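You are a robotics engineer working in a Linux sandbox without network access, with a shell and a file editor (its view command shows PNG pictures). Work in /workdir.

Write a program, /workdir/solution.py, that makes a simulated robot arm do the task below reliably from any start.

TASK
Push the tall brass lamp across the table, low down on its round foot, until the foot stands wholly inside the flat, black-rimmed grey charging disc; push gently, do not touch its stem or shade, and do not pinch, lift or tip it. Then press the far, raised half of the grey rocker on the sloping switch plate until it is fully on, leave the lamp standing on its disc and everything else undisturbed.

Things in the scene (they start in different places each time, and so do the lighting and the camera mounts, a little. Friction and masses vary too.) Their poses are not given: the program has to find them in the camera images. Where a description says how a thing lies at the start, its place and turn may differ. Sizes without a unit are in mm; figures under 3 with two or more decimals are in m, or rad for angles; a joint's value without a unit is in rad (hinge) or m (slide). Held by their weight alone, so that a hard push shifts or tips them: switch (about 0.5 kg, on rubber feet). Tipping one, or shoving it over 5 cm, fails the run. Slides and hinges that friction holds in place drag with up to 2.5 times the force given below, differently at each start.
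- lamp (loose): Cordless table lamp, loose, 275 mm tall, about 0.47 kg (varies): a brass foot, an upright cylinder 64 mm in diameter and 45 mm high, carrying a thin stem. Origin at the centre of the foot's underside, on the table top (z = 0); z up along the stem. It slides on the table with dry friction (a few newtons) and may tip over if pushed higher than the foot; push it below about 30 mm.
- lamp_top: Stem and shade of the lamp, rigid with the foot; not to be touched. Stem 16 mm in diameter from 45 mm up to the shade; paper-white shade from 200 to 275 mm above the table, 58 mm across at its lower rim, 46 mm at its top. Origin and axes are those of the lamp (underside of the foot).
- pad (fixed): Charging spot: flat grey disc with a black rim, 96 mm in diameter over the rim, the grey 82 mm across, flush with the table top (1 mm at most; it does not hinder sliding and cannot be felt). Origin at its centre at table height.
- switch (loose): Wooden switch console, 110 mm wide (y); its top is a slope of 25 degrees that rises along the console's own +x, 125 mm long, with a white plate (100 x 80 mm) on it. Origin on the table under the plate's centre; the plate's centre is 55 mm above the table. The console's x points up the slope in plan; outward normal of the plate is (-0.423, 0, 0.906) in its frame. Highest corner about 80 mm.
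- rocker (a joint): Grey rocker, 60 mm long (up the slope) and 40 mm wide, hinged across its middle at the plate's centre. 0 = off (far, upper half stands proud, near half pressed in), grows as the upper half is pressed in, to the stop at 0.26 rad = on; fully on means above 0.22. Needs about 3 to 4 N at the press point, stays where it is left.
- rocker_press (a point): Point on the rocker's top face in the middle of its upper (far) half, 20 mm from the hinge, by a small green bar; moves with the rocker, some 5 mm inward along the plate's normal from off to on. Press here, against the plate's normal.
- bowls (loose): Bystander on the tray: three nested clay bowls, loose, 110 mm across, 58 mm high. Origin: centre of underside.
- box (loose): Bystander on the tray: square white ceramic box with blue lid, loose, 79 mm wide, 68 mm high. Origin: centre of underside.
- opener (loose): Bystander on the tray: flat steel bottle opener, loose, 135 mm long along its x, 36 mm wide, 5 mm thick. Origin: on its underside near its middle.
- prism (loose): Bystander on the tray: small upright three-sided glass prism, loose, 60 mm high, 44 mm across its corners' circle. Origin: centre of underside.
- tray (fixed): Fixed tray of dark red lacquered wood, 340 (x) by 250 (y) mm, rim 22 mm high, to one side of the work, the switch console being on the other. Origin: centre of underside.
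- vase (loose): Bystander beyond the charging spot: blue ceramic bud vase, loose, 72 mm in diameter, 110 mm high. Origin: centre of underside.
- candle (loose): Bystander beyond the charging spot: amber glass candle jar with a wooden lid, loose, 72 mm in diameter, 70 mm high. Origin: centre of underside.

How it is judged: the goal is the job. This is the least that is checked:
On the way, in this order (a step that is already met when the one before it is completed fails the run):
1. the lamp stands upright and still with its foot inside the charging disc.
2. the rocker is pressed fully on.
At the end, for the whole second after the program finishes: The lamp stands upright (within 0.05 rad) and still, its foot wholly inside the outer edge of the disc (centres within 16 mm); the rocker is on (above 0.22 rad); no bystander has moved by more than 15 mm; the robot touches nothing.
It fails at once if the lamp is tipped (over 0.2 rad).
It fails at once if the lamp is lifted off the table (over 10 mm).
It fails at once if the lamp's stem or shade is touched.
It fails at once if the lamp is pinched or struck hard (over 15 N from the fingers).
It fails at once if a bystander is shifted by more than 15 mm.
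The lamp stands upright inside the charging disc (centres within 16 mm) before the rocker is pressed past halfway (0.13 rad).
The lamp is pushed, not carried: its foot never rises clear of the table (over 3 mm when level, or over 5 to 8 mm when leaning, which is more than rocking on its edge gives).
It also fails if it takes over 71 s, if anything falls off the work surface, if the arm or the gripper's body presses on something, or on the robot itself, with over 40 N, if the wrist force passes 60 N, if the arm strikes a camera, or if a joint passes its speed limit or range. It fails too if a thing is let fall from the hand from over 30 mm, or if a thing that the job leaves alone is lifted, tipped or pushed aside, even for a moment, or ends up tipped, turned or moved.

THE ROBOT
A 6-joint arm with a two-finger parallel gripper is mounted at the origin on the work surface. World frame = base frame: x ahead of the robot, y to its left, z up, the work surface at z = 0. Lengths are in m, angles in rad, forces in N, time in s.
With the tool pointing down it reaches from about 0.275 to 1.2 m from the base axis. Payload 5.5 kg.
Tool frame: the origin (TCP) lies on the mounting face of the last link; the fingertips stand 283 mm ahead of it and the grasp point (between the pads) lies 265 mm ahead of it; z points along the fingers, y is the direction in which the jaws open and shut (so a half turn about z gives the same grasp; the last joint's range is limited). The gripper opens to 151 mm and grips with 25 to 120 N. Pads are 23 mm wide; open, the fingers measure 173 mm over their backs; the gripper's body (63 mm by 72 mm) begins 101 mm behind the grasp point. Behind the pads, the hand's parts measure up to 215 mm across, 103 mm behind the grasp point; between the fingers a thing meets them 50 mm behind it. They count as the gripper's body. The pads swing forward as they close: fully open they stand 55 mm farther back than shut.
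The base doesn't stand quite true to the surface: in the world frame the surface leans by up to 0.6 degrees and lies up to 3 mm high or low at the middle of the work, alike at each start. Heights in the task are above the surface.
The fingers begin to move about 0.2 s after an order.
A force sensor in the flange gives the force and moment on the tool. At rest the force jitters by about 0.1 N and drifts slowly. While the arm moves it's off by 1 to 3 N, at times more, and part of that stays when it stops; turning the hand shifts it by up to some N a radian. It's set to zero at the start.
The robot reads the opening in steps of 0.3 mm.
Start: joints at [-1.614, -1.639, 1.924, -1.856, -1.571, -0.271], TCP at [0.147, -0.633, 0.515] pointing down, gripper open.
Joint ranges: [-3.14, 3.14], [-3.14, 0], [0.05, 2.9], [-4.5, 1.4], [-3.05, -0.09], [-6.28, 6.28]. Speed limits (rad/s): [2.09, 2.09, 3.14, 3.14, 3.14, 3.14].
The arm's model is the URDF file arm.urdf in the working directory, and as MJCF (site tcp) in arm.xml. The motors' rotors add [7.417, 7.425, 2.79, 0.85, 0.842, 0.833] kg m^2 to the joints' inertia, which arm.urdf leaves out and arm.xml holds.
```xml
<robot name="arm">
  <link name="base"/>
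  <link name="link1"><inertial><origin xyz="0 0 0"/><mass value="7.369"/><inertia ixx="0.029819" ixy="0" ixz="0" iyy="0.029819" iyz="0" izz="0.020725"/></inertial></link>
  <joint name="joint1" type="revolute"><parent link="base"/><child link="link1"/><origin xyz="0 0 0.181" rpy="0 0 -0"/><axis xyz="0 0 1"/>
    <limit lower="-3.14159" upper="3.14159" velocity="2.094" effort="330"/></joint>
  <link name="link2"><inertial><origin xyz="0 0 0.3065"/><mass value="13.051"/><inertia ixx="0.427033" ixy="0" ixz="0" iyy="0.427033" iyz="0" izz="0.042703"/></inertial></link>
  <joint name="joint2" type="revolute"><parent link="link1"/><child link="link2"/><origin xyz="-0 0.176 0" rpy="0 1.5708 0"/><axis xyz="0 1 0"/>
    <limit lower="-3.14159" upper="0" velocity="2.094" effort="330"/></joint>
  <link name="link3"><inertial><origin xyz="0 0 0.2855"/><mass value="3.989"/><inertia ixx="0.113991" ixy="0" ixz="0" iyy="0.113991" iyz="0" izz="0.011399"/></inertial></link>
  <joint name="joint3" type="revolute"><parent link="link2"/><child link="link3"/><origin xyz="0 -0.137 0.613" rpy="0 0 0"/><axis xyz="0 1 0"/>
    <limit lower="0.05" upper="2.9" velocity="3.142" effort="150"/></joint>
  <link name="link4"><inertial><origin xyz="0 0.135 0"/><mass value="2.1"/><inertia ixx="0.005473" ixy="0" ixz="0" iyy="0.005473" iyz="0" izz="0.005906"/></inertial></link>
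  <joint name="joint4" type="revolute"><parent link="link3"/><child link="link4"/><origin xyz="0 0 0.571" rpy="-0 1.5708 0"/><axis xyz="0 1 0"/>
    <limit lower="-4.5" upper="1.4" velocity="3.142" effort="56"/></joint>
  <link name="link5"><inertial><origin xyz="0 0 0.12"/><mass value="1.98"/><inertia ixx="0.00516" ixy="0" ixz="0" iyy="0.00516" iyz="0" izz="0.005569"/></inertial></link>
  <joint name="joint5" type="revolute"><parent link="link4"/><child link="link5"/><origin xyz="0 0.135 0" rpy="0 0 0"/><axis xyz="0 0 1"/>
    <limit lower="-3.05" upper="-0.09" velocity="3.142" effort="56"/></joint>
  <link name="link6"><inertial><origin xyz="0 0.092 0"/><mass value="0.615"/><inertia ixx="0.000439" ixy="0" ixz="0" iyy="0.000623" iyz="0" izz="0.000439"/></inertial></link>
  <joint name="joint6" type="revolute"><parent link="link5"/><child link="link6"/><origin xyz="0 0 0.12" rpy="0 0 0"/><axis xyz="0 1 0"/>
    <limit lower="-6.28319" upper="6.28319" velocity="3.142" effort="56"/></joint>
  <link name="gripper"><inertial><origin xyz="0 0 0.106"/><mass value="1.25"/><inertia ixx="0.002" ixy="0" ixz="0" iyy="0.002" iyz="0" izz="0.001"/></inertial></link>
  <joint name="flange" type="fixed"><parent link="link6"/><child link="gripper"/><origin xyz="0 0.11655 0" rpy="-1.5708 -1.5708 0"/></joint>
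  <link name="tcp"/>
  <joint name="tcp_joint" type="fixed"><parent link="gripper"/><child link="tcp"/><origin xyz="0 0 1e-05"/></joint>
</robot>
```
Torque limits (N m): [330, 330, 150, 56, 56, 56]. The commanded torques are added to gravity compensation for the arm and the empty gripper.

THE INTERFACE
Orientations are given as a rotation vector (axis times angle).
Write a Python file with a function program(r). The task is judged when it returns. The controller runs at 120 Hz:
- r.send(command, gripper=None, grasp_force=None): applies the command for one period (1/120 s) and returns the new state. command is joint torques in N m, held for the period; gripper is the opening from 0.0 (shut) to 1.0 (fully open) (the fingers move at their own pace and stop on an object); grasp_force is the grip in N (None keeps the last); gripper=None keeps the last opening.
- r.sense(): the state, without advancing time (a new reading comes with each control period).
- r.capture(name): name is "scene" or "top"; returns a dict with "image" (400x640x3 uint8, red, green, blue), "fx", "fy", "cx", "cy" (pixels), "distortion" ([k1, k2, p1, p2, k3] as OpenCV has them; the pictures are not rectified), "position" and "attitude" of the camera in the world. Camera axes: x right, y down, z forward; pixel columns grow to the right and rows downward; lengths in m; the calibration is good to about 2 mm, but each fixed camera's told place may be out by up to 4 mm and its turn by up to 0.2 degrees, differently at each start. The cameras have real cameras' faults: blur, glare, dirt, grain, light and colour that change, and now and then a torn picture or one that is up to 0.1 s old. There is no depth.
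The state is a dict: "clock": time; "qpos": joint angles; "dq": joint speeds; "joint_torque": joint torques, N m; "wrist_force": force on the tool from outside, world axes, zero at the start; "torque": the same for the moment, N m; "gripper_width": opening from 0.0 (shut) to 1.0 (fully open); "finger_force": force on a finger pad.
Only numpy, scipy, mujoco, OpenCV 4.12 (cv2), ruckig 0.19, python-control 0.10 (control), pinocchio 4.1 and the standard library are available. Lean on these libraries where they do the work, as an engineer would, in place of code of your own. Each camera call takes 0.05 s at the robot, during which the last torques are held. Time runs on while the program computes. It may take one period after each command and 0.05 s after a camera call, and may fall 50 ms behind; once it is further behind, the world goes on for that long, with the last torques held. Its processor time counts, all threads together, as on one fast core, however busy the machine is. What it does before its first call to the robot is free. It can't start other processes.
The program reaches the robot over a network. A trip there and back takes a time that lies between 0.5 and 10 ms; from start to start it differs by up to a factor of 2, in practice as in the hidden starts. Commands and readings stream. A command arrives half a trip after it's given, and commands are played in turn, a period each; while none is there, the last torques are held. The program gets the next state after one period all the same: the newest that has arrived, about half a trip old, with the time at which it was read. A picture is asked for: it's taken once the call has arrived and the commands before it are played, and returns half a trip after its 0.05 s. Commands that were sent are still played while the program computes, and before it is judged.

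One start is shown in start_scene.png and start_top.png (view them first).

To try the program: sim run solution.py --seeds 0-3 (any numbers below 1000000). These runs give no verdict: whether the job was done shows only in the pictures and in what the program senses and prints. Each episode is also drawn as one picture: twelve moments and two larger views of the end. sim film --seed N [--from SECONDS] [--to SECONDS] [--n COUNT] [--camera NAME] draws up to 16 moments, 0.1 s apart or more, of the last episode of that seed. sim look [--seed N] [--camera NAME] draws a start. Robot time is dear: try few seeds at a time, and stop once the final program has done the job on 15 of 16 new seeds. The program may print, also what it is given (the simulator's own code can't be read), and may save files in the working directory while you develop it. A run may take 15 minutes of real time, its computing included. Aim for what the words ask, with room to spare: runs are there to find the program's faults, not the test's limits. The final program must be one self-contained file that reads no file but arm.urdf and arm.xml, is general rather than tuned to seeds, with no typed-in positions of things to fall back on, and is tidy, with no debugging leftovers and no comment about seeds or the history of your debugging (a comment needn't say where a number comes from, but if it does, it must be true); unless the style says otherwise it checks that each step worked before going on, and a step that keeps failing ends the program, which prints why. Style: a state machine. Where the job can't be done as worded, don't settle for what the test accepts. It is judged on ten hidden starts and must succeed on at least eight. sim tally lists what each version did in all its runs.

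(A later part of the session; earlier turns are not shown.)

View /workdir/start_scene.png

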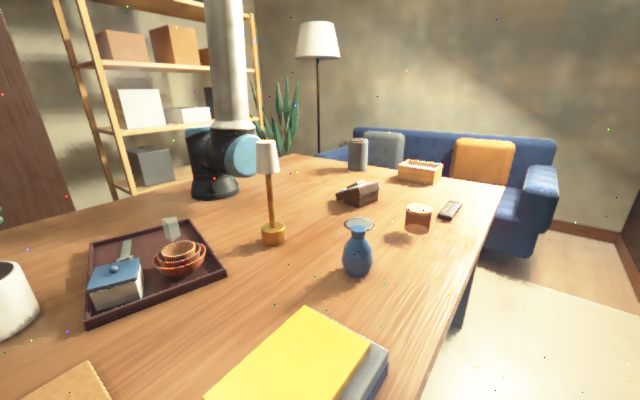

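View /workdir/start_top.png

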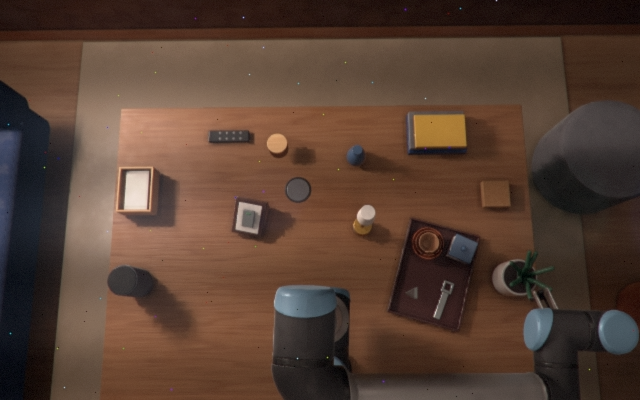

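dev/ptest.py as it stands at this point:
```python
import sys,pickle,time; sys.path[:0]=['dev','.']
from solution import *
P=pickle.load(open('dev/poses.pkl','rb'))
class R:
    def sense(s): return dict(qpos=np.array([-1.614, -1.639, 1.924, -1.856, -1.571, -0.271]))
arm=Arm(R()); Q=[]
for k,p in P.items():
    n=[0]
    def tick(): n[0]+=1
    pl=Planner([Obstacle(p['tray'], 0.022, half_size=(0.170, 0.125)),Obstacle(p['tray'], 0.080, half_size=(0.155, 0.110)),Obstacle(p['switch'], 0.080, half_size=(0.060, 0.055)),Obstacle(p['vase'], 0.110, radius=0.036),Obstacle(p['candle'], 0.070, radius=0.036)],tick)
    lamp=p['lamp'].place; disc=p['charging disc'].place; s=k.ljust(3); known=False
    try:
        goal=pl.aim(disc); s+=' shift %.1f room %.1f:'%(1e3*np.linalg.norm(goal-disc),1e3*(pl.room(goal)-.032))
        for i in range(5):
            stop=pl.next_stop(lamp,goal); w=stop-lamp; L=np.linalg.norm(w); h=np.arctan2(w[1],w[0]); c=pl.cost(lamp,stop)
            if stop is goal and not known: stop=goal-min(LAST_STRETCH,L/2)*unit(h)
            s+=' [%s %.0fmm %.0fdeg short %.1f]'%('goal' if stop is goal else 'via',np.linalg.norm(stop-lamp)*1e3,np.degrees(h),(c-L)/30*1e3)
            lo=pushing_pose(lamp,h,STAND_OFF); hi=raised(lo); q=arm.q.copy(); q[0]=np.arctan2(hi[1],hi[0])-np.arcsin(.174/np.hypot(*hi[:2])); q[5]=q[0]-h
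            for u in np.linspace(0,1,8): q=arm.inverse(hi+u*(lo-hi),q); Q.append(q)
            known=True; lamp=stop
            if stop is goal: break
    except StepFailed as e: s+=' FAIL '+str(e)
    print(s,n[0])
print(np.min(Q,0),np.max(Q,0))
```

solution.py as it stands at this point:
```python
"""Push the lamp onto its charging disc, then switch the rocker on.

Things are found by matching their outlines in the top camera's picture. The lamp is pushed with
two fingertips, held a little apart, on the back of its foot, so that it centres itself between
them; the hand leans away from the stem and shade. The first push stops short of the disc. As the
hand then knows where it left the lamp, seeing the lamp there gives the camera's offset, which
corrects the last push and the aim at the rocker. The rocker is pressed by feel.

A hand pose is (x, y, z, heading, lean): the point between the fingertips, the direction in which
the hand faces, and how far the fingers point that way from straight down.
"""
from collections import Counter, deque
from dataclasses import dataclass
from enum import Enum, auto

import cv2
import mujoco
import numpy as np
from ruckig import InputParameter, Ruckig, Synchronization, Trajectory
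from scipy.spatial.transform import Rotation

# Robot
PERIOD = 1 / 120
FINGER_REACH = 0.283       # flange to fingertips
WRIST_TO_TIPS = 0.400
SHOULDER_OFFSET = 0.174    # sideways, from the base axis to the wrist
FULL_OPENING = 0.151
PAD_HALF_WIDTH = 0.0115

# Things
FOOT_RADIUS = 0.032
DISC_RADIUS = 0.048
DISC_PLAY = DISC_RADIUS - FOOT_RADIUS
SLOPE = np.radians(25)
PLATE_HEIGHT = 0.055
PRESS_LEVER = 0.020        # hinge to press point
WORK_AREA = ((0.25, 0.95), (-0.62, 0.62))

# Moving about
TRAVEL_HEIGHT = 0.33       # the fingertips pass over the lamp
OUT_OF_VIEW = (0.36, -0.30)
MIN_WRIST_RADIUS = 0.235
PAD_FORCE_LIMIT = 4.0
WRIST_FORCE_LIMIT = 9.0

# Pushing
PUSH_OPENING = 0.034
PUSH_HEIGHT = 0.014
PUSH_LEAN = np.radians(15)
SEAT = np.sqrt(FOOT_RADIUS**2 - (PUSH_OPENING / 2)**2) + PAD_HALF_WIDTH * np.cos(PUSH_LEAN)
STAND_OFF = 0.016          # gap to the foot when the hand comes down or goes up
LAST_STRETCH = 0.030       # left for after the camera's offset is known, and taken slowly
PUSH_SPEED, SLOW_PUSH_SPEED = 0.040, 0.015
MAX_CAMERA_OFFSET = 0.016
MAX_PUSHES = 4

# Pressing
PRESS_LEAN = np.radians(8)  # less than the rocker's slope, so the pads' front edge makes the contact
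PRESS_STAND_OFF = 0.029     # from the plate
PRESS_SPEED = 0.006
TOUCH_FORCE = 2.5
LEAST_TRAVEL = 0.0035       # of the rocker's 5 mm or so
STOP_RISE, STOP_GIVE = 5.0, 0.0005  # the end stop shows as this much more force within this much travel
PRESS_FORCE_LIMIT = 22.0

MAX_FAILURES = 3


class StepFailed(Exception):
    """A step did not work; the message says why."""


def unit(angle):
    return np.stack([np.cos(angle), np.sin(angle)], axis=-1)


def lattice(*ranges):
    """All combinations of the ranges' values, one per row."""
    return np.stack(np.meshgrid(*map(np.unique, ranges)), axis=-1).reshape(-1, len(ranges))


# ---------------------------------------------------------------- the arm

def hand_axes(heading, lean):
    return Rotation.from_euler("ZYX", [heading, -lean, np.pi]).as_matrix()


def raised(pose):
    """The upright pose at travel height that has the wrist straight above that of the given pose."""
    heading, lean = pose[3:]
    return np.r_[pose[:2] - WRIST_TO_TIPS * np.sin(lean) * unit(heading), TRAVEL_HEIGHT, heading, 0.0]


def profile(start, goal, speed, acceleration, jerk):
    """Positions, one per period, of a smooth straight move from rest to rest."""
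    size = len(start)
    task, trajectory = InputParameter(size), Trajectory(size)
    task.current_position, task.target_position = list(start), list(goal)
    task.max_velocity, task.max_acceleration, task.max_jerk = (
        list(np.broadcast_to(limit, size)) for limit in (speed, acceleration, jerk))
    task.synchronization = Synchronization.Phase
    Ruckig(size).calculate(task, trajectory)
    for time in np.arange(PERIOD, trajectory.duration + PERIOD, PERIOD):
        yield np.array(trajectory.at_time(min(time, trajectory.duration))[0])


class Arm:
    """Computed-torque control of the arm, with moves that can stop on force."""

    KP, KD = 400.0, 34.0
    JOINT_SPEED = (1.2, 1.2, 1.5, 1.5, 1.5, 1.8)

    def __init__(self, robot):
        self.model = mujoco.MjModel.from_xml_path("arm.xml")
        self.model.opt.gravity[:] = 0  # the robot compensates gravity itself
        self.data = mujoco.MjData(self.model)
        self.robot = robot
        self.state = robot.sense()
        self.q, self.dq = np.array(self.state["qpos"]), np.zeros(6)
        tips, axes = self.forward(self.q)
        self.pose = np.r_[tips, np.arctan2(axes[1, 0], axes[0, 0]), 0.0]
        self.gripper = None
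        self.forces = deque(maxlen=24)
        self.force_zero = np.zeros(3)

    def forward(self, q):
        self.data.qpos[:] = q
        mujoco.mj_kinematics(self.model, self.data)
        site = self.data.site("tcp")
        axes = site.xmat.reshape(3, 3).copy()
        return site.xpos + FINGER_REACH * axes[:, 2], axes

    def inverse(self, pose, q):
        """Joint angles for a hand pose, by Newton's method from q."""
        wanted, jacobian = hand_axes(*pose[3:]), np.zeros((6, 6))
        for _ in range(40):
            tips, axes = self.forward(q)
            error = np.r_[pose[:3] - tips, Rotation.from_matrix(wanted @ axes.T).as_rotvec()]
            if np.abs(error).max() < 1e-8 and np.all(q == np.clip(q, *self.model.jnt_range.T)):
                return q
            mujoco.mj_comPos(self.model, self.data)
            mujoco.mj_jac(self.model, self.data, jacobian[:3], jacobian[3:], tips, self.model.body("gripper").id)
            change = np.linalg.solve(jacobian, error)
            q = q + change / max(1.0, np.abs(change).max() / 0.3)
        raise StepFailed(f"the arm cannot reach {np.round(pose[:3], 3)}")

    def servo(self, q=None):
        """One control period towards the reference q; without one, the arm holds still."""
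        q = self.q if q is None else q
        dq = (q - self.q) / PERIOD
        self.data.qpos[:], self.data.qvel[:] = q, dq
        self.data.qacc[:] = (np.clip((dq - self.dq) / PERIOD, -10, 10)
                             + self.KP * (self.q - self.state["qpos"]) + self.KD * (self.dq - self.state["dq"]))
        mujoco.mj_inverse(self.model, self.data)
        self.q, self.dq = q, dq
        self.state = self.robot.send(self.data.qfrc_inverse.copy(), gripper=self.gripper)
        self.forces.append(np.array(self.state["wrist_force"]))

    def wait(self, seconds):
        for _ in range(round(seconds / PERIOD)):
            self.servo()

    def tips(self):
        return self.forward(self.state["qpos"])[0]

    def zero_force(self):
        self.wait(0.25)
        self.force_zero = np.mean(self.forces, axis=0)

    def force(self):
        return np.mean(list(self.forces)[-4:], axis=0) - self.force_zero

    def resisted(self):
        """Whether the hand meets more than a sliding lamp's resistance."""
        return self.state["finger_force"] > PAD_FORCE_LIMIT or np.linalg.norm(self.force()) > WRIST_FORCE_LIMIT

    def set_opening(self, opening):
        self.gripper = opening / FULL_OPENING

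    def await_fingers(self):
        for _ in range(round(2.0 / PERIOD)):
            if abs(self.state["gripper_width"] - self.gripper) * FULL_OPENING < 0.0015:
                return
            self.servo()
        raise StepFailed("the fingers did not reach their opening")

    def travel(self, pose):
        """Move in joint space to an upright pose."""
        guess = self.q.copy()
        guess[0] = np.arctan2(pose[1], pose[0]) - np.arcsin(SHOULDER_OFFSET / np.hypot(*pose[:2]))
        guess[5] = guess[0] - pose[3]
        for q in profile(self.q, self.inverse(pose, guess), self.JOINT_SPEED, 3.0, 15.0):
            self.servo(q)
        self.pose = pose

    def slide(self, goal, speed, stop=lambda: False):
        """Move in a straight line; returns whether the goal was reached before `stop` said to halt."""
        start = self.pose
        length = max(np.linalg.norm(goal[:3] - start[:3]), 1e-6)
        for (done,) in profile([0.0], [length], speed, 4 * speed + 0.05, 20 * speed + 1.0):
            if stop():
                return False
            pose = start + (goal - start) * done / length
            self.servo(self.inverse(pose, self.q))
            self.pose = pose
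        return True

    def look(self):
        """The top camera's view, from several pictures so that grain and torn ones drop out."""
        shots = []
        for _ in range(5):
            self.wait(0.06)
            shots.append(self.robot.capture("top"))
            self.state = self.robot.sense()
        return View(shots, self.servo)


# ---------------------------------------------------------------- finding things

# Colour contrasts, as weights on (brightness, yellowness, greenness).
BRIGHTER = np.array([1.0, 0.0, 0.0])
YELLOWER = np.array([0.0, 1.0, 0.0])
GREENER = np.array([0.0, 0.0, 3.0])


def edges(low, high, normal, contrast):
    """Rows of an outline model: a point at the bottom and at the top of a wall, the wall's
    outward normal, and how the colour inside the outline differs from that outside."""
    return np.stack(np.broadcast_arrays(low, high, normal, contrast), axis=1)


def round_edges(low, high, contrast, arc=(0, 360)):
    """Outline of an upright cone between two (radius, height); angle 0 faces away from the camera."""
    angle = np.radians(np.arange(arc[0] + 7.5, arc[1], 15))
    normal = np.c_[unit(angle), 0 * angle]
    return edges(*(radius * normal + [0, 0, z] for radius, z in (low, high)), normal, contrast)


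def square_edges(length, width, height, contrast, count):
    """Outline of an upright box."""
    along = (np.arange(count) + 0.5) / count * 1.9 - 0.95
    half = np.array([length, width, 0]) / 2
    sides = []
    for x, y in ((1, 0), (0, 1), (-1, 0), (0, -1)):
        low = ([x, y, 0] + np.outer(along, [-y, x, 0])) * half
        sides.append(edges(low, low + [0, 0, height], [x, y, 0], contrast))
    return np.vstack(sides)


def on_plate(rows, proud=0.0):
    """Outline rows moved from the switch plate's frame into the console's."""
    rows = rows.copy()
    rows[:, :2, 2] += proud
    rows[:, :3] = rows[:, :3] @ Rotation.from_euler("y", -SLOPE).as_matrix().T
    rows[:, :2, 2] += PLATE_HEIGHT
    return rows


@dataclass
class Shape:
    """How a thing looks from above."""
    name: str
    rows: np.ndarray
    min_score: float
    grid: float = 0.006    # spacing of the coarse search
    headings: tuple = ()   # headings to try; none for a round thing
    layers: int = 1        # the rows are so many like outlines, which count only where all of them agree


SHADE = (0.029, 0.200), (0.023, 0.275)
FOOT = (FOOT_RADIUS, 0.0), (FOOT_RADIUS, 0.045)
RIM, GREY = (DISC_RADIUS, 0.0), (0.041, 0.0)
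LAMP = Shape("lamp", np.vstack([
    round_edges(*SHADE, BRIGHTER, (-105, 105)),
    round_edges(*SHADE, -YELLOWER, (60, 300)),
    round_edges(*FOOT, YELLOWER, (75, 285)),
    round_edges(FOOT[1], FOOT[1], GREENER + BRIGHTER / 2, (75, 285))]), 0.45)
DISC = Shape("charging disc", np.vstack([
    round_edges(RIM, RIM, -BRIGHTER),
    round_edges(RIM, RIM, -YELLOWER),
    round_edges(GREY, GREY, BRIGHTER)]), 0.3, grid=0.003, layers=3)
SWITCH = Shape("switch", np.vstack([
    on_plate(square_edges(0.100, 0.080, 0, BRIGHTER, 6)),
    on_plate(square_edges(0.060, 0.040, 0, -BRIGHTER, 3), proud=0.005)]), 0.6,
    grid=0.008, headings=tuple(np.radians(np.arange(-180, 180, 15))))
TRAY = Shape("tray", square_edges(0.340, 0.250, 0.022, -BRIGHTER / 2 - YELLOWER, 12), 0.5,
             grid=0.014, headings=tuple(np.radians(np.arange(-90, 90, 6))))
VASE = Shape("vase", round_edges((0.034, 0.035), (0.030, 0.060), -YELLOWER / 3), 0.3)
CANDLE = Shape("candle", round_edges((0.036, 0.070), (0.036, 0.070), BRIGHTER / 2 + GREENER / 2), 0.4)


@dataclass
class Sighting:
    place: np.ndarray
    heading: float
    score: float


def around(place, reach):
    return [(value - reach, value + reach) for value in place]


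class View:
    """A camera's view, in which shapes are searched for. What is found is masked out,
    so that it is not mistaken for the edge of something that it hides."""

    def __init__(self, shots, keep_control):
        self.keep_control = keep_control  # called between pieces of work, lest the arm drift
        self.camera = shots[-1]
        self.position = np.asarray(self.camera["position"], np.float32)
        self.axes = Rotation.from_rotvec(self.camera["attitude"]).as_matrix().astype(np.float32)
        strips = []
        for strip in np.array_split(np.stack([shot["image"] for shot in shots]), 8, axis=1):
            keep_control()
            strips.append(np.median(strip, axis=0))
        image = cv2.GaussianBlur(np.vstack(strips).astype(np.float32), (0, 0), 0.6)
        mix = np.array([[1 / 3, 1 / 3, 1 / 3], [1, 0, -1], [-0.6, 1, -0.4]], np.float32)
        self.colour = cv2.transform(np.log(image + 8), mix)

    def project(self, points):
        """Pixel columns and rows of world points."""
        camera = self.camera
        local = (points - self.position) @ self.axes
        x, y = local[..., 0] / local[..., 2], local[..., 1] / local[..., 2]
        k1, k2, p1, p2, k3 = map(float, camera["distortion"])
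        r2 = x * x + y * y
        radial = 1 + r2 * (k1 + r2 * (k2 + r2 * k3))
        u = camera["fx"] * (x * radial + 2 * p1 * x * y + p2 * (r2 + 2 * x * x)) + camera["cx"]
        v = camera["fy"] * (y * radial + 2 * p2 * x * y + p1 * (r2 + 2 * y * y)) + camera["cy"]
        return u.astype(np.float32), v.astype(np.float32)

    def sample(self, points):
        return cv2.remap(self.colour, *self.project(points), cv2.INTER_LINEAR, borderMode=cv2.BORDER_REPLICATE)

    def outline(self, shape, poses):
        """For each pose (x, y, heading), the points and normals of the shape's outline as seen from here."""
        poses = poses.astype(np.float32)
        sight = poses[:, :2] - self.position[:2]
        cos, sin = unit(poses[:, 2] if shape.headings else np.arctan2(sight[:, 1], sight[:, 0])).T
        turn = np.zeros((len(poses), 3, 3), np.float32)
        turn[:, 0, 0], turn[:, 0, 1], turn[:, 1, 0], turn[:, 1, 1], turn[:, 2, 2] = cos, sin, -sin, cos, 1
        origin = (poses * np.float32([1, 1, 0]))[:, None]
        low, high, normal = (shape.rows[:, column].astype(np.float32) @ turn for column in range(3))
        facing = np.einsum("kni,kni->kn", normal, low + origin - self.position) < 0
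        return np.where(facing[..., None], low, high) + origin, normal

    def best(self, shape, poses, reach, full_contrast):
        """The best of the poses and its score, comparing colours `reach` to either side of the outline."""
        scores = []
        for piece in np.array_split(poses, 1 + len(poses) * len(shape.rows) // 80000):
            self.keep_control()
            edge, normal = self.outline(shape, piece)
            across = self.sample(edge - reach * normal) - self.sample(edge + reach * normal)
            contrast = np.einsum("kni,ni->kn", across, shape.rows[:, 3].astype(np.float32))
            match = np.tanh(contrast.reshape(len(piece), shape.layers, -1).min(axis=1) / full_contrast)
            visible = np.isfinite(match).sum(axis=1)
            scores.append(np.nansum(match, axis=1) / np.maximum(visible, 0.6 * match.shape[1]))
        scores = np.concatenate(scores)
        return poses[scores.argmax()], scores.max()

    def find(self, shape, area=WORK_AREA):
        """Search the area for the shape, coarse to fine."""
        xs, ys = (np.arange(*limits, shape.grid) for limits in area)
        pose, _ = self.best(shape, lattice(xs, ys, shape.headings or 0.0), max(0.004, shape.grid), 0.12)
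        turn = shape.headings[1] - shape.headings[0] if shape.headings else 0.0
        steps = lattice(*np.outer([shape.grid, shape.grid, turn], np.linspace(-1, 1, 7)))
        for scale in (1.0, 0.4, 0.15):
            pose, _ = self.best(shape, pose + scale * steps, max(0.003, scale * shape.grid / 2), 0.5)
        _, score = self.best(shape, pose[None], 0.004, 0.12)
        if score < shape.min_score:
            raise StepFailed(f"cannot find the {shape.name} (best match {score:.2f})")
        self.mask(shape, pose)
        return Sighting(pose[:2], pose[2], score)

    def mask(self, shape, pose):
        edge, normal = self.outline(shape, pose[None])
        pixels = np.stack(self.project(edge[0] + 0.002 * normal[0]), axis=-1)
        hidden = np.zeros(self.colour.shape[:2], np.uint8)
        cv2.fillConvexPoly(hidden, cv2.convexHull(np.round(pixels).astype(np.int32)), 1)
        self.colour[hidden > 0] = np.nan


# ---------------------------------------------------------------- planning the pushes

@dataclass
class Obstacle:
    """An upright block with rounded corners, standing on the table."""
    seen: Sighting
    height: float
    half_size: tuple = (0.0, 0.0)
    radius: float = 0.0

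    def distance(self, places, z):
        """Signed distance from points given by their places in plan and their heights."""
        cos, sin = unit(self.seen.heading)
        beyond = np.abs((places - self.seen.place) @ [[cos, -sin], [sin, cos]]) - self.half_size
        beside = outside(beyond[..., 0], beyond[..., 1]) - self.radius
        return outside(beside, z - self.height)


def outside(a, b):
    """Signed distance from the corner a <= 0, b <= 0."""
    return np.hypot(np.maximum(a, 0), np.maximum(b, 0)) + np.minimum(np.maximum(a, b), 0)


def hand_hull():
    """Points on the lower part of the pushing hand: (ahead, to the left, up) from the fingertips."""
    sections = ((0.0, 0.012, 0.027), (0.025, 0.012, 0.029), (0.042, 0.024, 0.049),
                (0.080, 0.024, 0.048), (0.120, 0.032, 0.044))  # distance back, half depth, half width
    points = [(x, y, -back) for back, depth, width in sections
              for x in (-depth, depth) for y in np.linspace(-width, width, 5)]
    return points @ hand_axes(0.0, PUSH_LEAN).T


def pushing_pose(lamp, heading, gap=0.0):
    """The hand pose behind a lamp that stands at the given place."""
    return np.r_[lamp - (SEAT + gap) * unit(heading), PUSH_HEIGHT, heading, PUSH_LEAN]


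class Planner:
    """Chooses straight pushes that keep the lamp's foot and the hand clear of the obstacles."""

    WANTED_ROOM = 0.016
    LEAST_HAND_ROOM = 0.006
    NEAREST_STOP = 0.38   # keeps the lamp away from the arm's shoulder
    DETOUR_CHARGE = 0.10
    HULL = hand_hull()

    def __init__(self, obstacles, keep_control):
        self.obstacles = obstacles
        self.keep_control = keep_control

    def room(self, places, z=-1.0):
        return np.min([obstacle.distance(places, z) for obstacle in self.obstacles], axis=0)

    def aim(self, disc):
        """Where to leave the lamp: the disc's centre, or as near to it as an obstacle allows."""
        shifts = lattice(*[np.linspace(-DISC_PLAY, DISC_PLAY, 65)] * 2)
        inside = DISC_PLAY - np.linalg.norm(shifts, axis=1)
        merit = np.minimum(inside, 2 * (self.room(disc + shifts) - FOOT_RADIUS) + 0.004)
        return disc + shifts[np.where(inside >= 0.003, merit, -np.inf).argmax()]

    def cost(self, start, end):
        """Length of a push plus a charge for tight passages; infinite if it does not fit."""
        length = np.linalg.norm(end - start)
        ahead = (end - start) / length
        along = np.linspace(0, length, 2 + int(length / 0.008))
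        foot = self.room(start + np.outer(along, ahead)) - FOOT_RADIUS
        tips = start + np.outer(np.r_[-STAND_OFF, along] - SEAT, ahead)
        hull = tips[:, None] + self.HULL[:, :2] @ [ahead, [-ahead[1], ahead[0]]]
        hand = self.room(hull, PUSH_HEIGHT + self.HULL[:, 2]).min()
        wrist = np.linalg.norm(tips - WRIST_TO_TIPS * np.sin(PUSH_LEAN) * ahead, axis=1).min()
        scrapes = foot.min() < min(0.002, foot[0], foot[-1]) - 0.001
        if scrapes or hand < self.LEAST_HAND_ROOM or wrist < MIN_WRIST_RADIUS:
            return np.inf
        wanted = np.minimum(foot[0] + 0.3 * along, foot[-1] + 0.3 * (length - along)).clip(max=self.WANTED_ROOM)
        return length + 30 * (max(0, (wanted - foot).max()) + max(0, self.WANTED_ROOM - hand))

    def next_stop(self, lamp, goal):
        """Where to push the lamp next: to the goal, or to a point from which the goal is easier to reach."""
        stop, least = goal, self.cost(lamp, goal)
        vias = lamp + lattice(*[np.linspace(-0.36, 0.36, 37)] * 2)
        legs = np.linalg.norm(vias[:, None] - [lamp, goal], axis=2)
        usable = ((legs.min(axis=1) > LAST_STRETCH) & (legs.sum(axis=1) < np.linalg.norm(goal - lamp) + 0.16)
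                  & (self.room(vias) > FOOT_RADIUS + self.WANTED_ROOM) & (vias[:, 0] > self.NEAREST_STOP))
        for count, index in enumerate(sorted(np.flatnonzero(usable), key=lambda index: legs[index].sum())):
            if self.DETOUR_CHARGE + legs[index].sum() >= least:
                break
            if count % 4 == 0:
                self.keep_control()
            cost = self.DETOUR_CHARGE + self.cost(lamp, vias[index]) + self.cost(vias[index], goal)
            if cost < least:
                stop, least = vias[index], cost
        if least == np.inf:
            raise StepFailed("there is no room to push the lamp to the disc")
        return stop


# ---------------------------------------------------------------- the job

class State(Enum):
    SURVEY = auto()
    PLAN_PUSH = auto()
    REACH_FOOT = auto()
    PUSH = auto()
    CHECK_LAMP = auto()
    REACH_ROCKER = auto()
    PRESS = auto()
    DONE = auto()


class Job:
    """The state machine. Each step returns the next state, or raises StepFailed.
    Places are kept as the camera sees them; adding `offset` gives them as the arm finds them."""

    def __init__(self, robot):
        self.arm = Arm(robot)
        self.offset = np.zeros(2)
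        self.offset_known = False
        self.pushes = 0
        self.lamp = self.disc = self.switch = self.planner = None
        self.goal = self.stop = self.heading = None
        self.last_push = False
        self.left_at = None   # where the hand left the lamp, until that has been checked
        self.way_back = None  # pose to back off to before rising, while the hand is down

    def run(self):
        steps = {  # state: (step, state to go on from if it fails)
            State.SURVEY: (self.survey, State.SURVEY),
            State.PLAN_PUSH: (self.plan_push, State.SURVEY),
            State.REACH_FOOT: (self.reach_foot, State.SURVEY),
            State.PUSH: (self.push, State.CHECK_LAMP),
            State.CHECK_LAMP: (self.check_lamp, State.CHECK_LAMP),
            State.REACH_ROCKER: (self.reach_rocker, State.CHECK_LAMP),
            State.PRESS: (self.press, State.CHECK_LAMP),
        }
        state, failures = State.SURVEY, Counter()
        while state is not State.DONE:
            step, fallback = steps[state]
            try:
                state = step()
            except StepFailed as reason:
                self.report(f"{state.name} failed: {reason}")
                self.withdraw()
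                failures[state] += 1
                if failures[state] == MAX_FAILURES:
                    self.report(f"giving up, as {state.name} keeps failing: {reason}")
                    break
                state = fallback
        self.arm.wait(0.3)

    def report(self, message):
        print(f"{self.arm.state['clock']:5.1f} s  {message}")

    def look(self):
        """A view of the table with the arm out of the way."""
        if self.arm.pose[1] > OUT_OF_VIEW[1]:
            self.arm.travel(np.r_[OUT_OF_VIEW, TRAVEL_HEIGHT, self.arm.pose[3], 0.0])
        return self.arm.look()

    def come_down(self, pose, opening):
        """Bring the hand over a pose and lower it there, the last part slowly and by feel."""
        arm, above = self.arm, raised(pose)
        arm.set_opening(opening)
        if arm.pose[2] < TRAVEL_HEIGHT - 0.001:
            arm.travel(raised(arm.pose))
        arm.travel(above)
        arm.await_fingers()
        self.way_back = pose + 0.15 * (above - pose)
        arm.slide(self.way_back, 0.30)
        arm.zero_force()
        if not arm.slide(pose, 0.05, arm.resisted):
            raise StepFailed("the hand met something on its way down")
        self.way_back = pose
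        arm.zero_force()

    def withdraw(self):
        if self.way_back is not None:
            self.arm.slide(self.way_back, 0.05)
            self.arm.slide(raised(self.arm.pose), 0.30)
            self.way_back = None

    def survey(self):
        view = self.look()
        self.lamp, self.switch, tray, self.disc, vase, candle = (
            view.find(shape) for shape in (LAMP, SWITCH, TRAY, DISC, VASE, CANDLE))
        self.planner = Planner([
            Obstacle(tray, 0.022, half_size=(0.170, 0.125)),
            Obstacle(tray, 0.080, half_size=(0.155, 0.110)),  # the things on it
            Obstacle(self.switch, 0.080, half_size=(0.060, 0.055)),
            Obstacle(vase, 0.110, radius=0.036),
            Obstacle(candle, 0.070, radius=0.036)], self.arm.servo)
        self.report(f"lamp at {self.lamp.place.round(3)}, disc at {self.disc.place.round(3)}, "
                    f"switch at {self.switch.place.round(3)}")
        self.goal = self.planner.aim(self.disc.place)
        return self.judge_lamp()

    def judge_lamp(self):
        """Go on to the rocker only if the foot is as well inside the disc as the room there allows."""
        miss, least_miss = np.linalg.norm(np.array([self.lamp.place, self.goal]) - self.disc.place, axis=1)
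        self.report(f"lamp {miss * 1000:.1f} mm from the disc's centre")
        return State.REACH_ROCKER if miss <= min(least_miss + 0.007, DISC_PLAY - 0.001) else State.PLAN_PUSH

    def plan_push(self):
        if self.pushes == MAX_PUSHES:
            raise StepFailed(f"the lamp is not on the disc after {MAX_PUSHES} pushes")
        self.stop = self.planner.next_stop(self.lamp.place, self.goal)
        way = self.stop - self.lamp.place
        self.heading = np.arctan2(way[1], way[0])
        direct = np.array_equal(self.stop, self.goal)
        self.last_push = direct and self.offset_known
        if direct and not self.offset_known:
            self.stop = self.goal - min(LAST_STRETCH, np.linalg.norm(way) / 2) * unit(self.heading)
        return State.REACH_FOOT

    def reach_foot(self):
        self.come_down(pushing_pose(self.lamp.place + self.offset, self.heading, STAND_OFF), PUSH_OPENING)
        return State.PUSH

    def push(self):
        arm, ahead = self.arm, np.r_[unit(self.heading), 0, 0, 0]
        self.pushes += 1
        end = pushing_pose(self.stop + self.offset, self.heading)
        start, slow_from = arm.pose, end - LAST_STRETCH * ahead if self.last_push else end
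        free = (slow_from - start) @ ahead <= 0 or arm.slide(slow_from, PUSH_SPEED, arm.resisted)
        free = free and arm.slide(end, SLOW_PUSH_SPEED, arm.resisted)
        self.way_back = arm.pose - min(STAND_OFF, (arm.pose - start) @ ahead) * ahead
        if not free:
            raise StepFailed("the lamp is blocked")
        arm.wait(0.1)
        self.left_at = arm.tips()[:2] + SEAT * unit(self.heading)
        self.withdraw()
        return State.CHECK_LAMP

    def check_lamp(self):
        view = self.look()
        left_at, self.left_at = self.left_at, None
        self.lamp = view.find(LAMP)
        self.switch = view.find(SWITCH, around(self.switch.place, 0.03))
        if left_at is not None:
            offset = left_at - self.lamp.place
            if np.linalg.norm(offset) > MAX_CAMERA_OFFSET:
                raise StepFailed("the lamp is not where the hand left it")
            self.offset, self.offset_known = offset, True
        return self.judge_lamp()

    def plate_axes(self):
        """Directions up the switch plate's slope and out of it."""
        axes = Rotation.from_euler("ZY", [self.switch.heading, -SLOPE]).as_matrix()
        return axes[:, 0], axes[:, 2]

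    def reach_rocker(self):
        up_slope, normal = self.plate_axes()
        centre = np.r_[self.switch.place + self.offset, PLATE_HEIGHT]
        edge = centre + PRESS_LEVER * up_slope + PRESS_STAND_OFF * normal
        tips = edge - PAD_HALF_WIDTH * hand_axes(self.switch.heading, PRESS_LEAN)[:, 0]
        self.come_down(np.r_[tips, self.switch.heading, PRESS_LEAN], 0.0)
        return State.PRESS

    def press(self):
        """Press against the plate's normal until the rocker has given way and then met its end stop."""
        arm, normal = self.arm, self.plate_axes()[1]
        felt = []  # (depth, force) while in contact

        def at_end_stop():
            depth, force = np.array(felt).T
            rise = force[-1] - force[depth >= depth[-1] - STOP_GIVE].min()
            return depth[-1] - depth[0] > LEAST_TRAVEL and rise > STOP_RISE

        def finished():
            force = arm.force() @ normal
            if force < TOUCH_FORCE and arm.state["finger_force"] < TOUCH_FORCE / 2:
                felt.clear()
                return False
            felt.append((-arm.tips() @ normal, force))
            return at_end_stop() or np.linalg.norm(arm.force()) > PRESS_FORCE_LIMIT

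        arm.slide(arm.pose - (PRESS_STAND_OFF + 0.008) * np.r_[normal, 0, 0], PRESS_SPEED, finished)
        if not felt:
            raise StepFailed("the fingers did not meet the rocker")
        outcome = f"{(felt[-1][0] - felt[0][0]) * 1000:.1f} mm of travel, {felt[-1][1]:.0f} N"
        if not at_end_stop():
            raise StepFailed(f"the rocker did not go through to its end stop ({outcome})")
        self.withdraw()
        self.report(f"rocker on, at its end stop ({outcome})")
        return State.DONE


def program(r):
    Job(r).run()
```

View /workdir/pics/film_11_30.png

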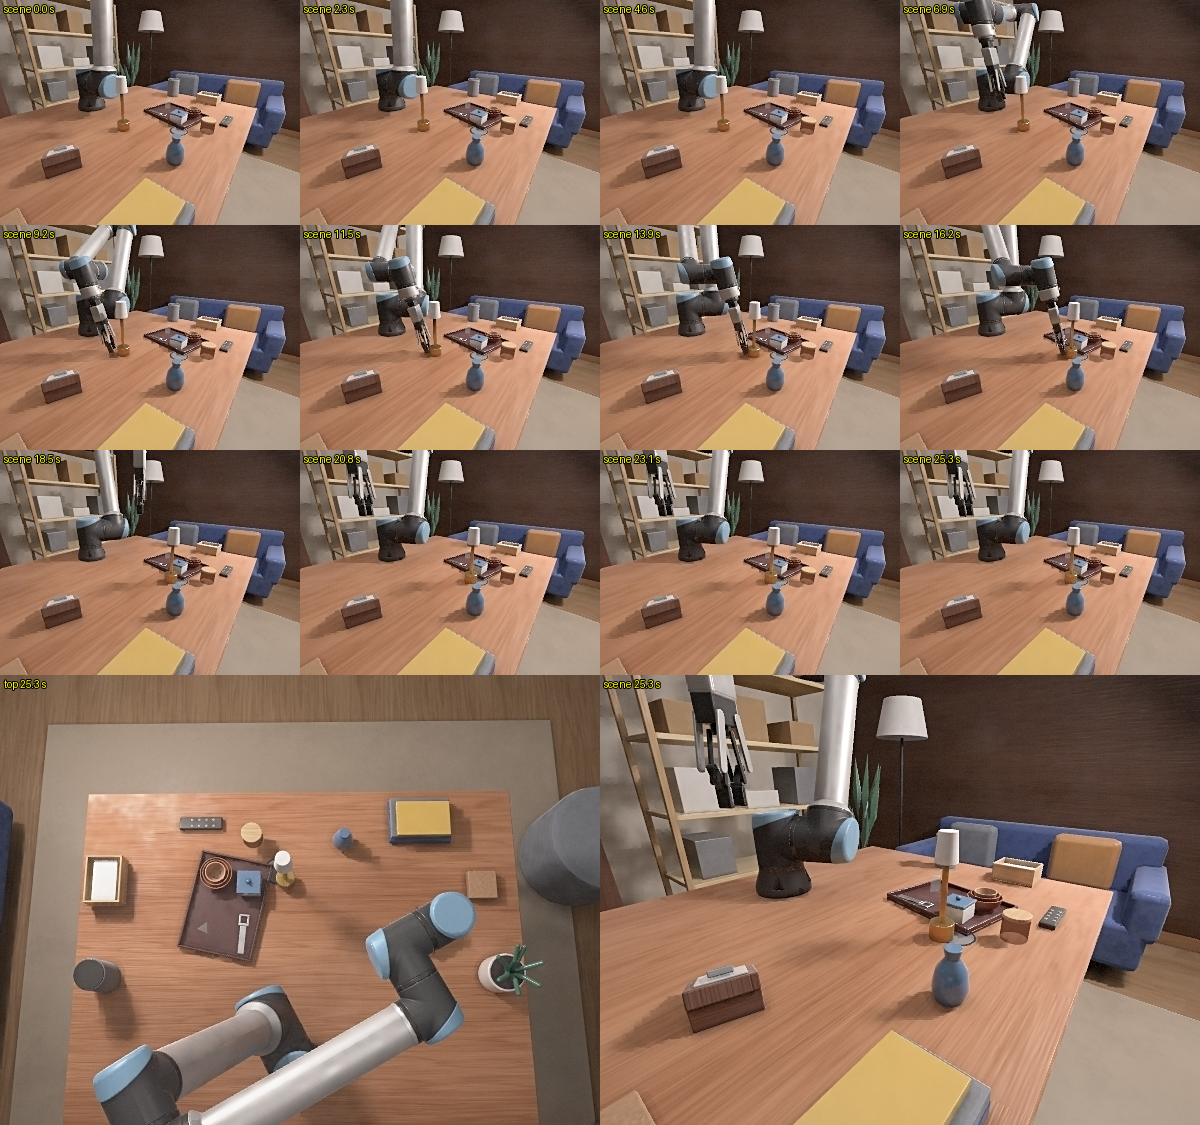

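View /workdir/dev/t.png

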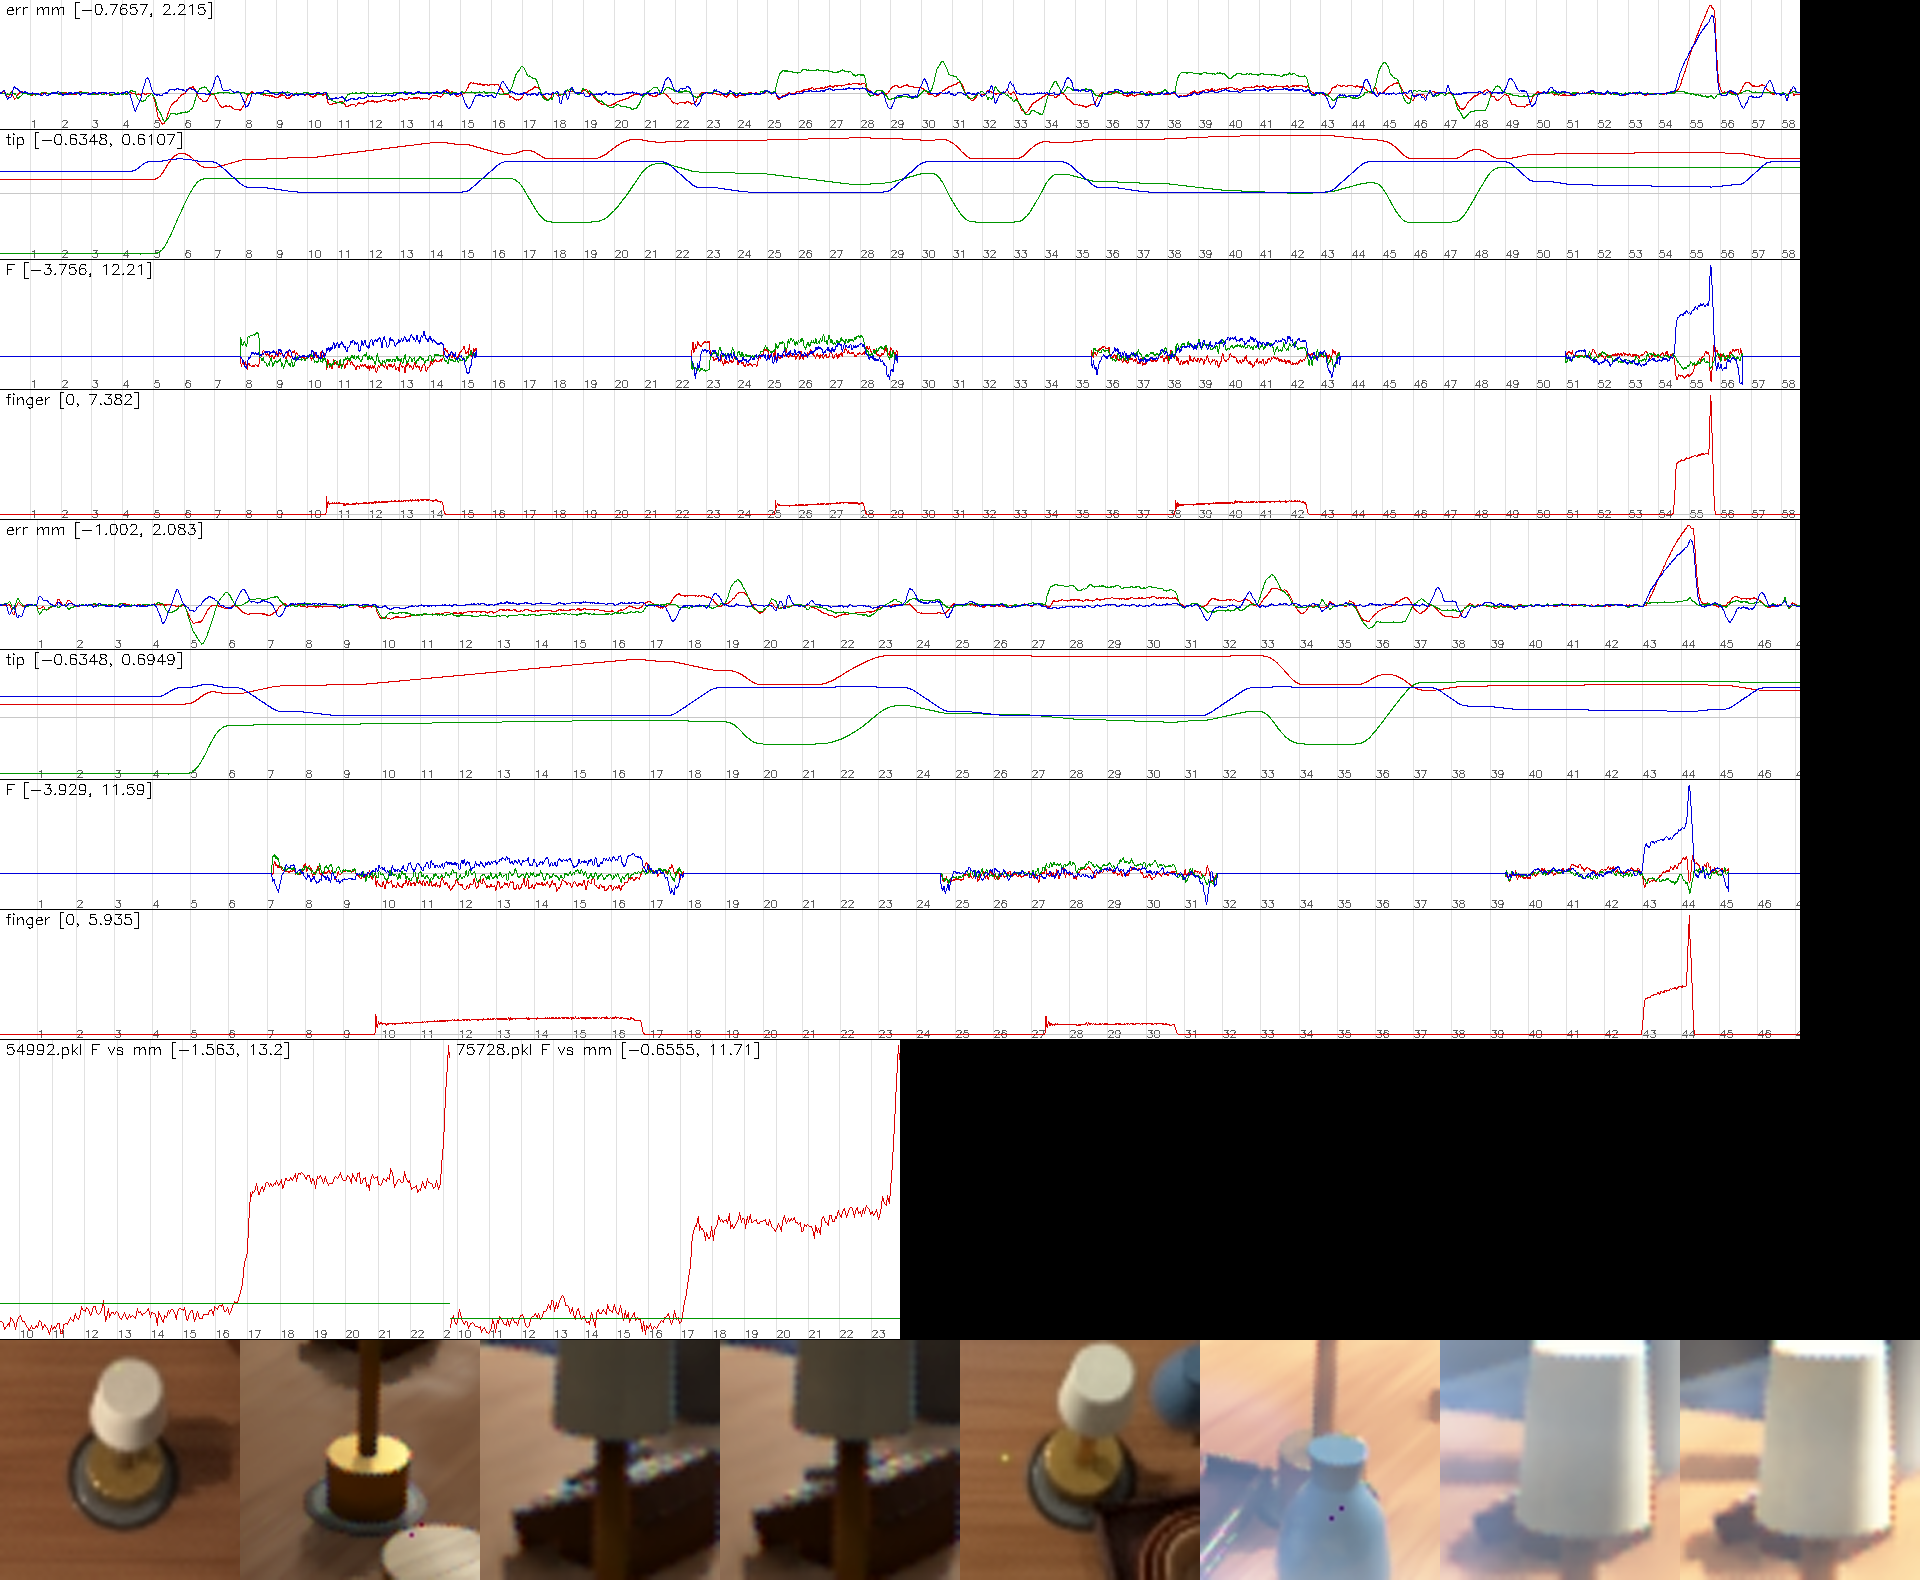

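```bash
cd /workdir; python - <<'E'
s=open('solution.py').read()
def rep(a,b):
    global s
    assert s.count(a)==1,a
    s=s.replace(a,b)
rep("OUT_OF_VIEW = (0.36, -0.30)\n","")
rep('''        """A view of the table with the arm out of the way."""
        if self.arm.pose[1] > OUT_OF_VIEW[1]:
            self.arm.travel(np.r_[OUT_OF_VIEW, TRAVEL_HEIGHT, self.arm.pose[3], 0.0])
''','''        """A view of the table, with the hand back over its starting place, where it hides nothing."""
        if not np.allclose(self.arm.pose[:2], self.home):
            self.arm.travel(np.r_[self.home, TRAVEL_HEIGHT, self.arm.pose[3], 0.0])
''')
rep('''        self.offset = np.zeros(2)
''','''        self.home = self.arm.pose[:2]
        self.offset = np.zeros(2)
''')
rep("JOINT_SPEED = (1.2, 1.2, 1.5, 1.5, 1.5, 1.8)","JOINT_SPEED = (1.4, 1.4, 1.8, 1.8, 1.8, 2.0)")
rep("self.JOINT_SPEED, 3.0, 15.0","self.JOINT_SPEED, 4.0, 20.0")
rep("    WANTED_ROOM = 0.016\n","    ROOM, CALIBRATED_ROOM = 0.016, 0.010  # wanted before and after the camera's offset is known\n")
rep("def cost(self, start, end):","def cost(self, start, end, room):")
rep('''charge for tight passages; infinite''','''charge for having less than the wanted room; infinite''')
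rep(".clip(max=self.WANTED_ROOM)",".clip(max=room)")
rep("max(0, self.WANTED_ROOM - hand)","max(0, room - hand)")
rep("def next_stop(self, lamp, goal):","def next_stop(self, lamp, goal, calibrated):")
rep("        stop, least = goal, self.cost(lamp, goal)\n","        room = self.CALIBRATED_ROOM if calibrated else self.ROOM\n        stop, least = goal, self.cost(lamp, goal, room)\n")
rep("FOOT_RADIUS + self.WANTED_ROOM","FOOT_RADIUS + self.ROOM")
rep('''            cost = self.DETOUR_CHARGE + self.cost(lamp, vias[index]) + self.cost(vias[index], goal)
            if cost < least:
                stop, least = vias[index], cost''','''            via = vias[index]
            cost = self.DETOUR_CHARGE + self.cost(lamp, via, room) + self.cost(via, goal, self.CALIBRATED_ROOM + 0.002)
            if cost < least:
                stop, least = via, cost''')
rep("self.planner.next_stop(self.lamp.place, self.goal)","self.planner.next_stop(self.lamp.place, self.goal, self.offset_known)")
s=s.replace("self.room(","self.clearance(").replace("def room(self","def clearance(self")
rep("0.15 * (above - pose)","0.12 * (above - pose)")
rep("arm.slide(pose, 0.05, arm.resisted)","arm.slide(pose, 0.04, arm.resisted)")
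rep('''            raise StepFailed("the hand met something on its way down")
        self.way_back = pose
        arm.zero_force()
''','''            raise StepFailed("the hand met something on its way down")
        self.way_back = pose
        arm.zero_force()
''')
rep("deque(maxlen=24)","deque(maxlen=12)")
rep("self.wait(0.25)","self.wait(0.15)")
open('solution.py','w').write(s)
p=open('dev/ptest.py').read().replace("pl.room(","pl.clearance(").replace("next_stop(lamp,goal)","next_stop(lamp,goal,known)").replace("pl.cost(lamp,stop)","pl.cost(lamp,stop,.016)")
open('dev/ptest.py','w').write(p)
E
python dev/ptest.py | awk '$NF>0 || /FAIL/ || /short [1-9]/'; mv runs/* old/; cat solution.py dev/logger.py > dev/logged.py; sim run dev/logged.py --seeds 11,12,22,30
```

```text
g0  shift 0.0 room 84.6: [via 45mm 27deg short 0.0] [goal 136mm 46deg short 0.0] 2
4   shift 0.0 room 85.9: [via 153mm 17deg short 2.5] [goal 30mm 17deg short 0.0] 0
12  shift 0.0 room 133.6: [via 40mm -90deg short 0.0] [goal 156mm -62deg short 0.0] 3
20  shift 0.0 room 11.4: [via 197mm -24deg short 0.0] [goal 32mm -77deg short 0.7] 6
22  shift 7.0 room 2.6: [via 60mm 0deg short 0.0] [goal 59mm 21deg short 3.1] 1
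28  shift 0.0 room 110.2: [via 140mm 0deg short 5.4] [goal 192mm -74deg short 0.4] 56
38  shift 3.8 room 4.1: [via 263mm 9deg short 0.0] [goal 60mm -95deg short 0.0] 13
[-1.07260128 -2.46088064  1.68178585 -2.66552444 -1.83253477 -1.90174711] [ 0.22850879 -1.34050499  2.78657403 -1.31942008 -1.30948689  1.75739161]
seed 11: ran (39.55 s)
  peaks (forces smoothed over 0.04 s; joint_speed as a share of its limit): {'wrist_N': 11.91, 'joint_speed': 0.67}
  printed:
      3.8 s  lamp at [0.554 0.048], disc at [0.621 0.084], switch at [ 0.407 -0.29 ]
      3.8 s  lamp 76.4 mm from the disc's centre
     15.2 s  lamp 36.4 mm from the disc's centre
     27.7 s  lamp 0.4 mm from the disc's centre
     37.4 s  rocker on, at its end stop (6.3 mm of travel, 12 N)
    survey 3.8 plan_push 0.0 reach_foot 5.0 push 4.2 check_lamp 2.3 plan_push 0.0 reach_foot 4.5 push 5.4 check_lamp 2.3 reach_rocker 3.9 press 5.6
    offsets [[7.1, -0.4], [6.6, -0.5]] max pad in push [np.float64(0.0), np.float64(0.87), np.float64(0.0), np.float64(0.88)]
    /workdir/runs/r_219165325932043.pkl
seed 12: ran (42.98 s)
  peaks (forces smoothed over 0.04 s; joint_speed as a share of its limit): {'wrist_N': 10.79, 'joint_speed': 0.67}
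  printed:
      3.8 s  lamp at [0.568 0.129], disc at [ 0.638 -0.05 ], switch at [ 0.596 -0.343]
      3.8 s  lamp 192.1 mm from the disc's centre
     18.8 s  lamp 34.8 mm from the disc's centre
     31.6 s  lamp 1.4 mm from the disc's centre
     40.9 s  rocker on, at its end stop (5.6 mm of travel, 12 N)
    survey 3.8 plan_push 0.0 reach_foot 5.5 push 7.1 check_lamp 2.5 plan_push 0.0 reach_foot 4.7 push 5.3 check_lamp 2.5 reach_rocker 3.6 press 5.4
    offsets [[0.3, -4.7], [-0.9, -3.8]] max pad in push [np.float64(0.0), np.float64(0.92), np.float64(0.0), np.float64(0.96)]
    /workdir/runs/r_219176950163941.pkl
seed 22: ran (40.36 s)
  peaks (forces smoothed over 0.04 s; joint_speed as a share of its limit): {'wrist_N': 11.84, 'joint_speed': 0.67}
  printed:
      3.8 s  lamp at [0.528 0.069], disc at [0.642 0.098], switch at [ 0.5   -0.414]
      3.8 s  lamp 117.7 mm from the disc's centre
     15.8 s  lamp 65.2 mm from the disc's centre
     29.0 s  lamp 6.4 mm from the disc's centre
     38.2 s  rocker on, at its end stop (6.1 mm of travel, 10 N)
    survey 3.8 plan_push 0.0 reach_foot 5.2 push 4.5 check_lamp 2.4 plan_push 0.0 reach_foot 4.5 push 6.0 check_lamp 2.4 reach_rocker 3.6 press 5.3
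    offsets [[4.2, 0.4], [3.3, -0.5]] max pad in push [np.float64(0.0), np.float64(1.04), np.float64(0.0), np.float64(0.92)]
    /workdir/runs/r_219158763930374.pkl
seed 30: ran (55.13 s)
  peaks (forces smoothed over 0.04 s; joint_speed as a share of its limit): {'wrist_N': 10.24, 'joint_speed': 0.67}
  printed:
      3.8 s  lamp at [ 0.415 -0.091], disc at [0.655 0.075], switch at [ 0.434 -0.411]
      3.8 s  lamp 292.1 mm from the disc's centre
     20.4 s  lamp 45.6 mm from the disc's centre
     32.8 s  lamp 15.4 mm from the disc's centre
     38.9 s  PUSH failed: the lamp is blocked
     43.3 s  lamp 15.0 mm from the disc's centre
     53.0 s  rocker on, at its end stop (6.7 mm of travel, 10 N)
    survey 3.8 plan_push 0.0 reach_foot 5.1 push 9.3 check_lamp 2.2 plan_push 0.0 reach_foot 4.4 push 5.4 check_lamp 2.3 plan_push 0.0 reach_foot 4.4 push 1.3 check_lamp 2.2 reach_rocker 4.1 press 5.3
    offsets [[6.7, -0.5], [7.6, 0.1], [7.6, 0.1]] max pad in push [np.float64(0.0), np.float64(1.22), np.float64(0.0), np.float64(2.35), np.float64(0.0), np.float64(3.14)]
    /workdir/runs/r_219221625118408.pkl
seed 11 drawn, picture: /workdir/pics/film_15_11.png
seed 12 drawn, picture: /workdir/pics/film_15_12.png
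seed 22 drawn, picture: /workdir/pics/film_15_22.png
seed 30 drawn, picture: /workdir/pics/film_15_30.png
4 run
```

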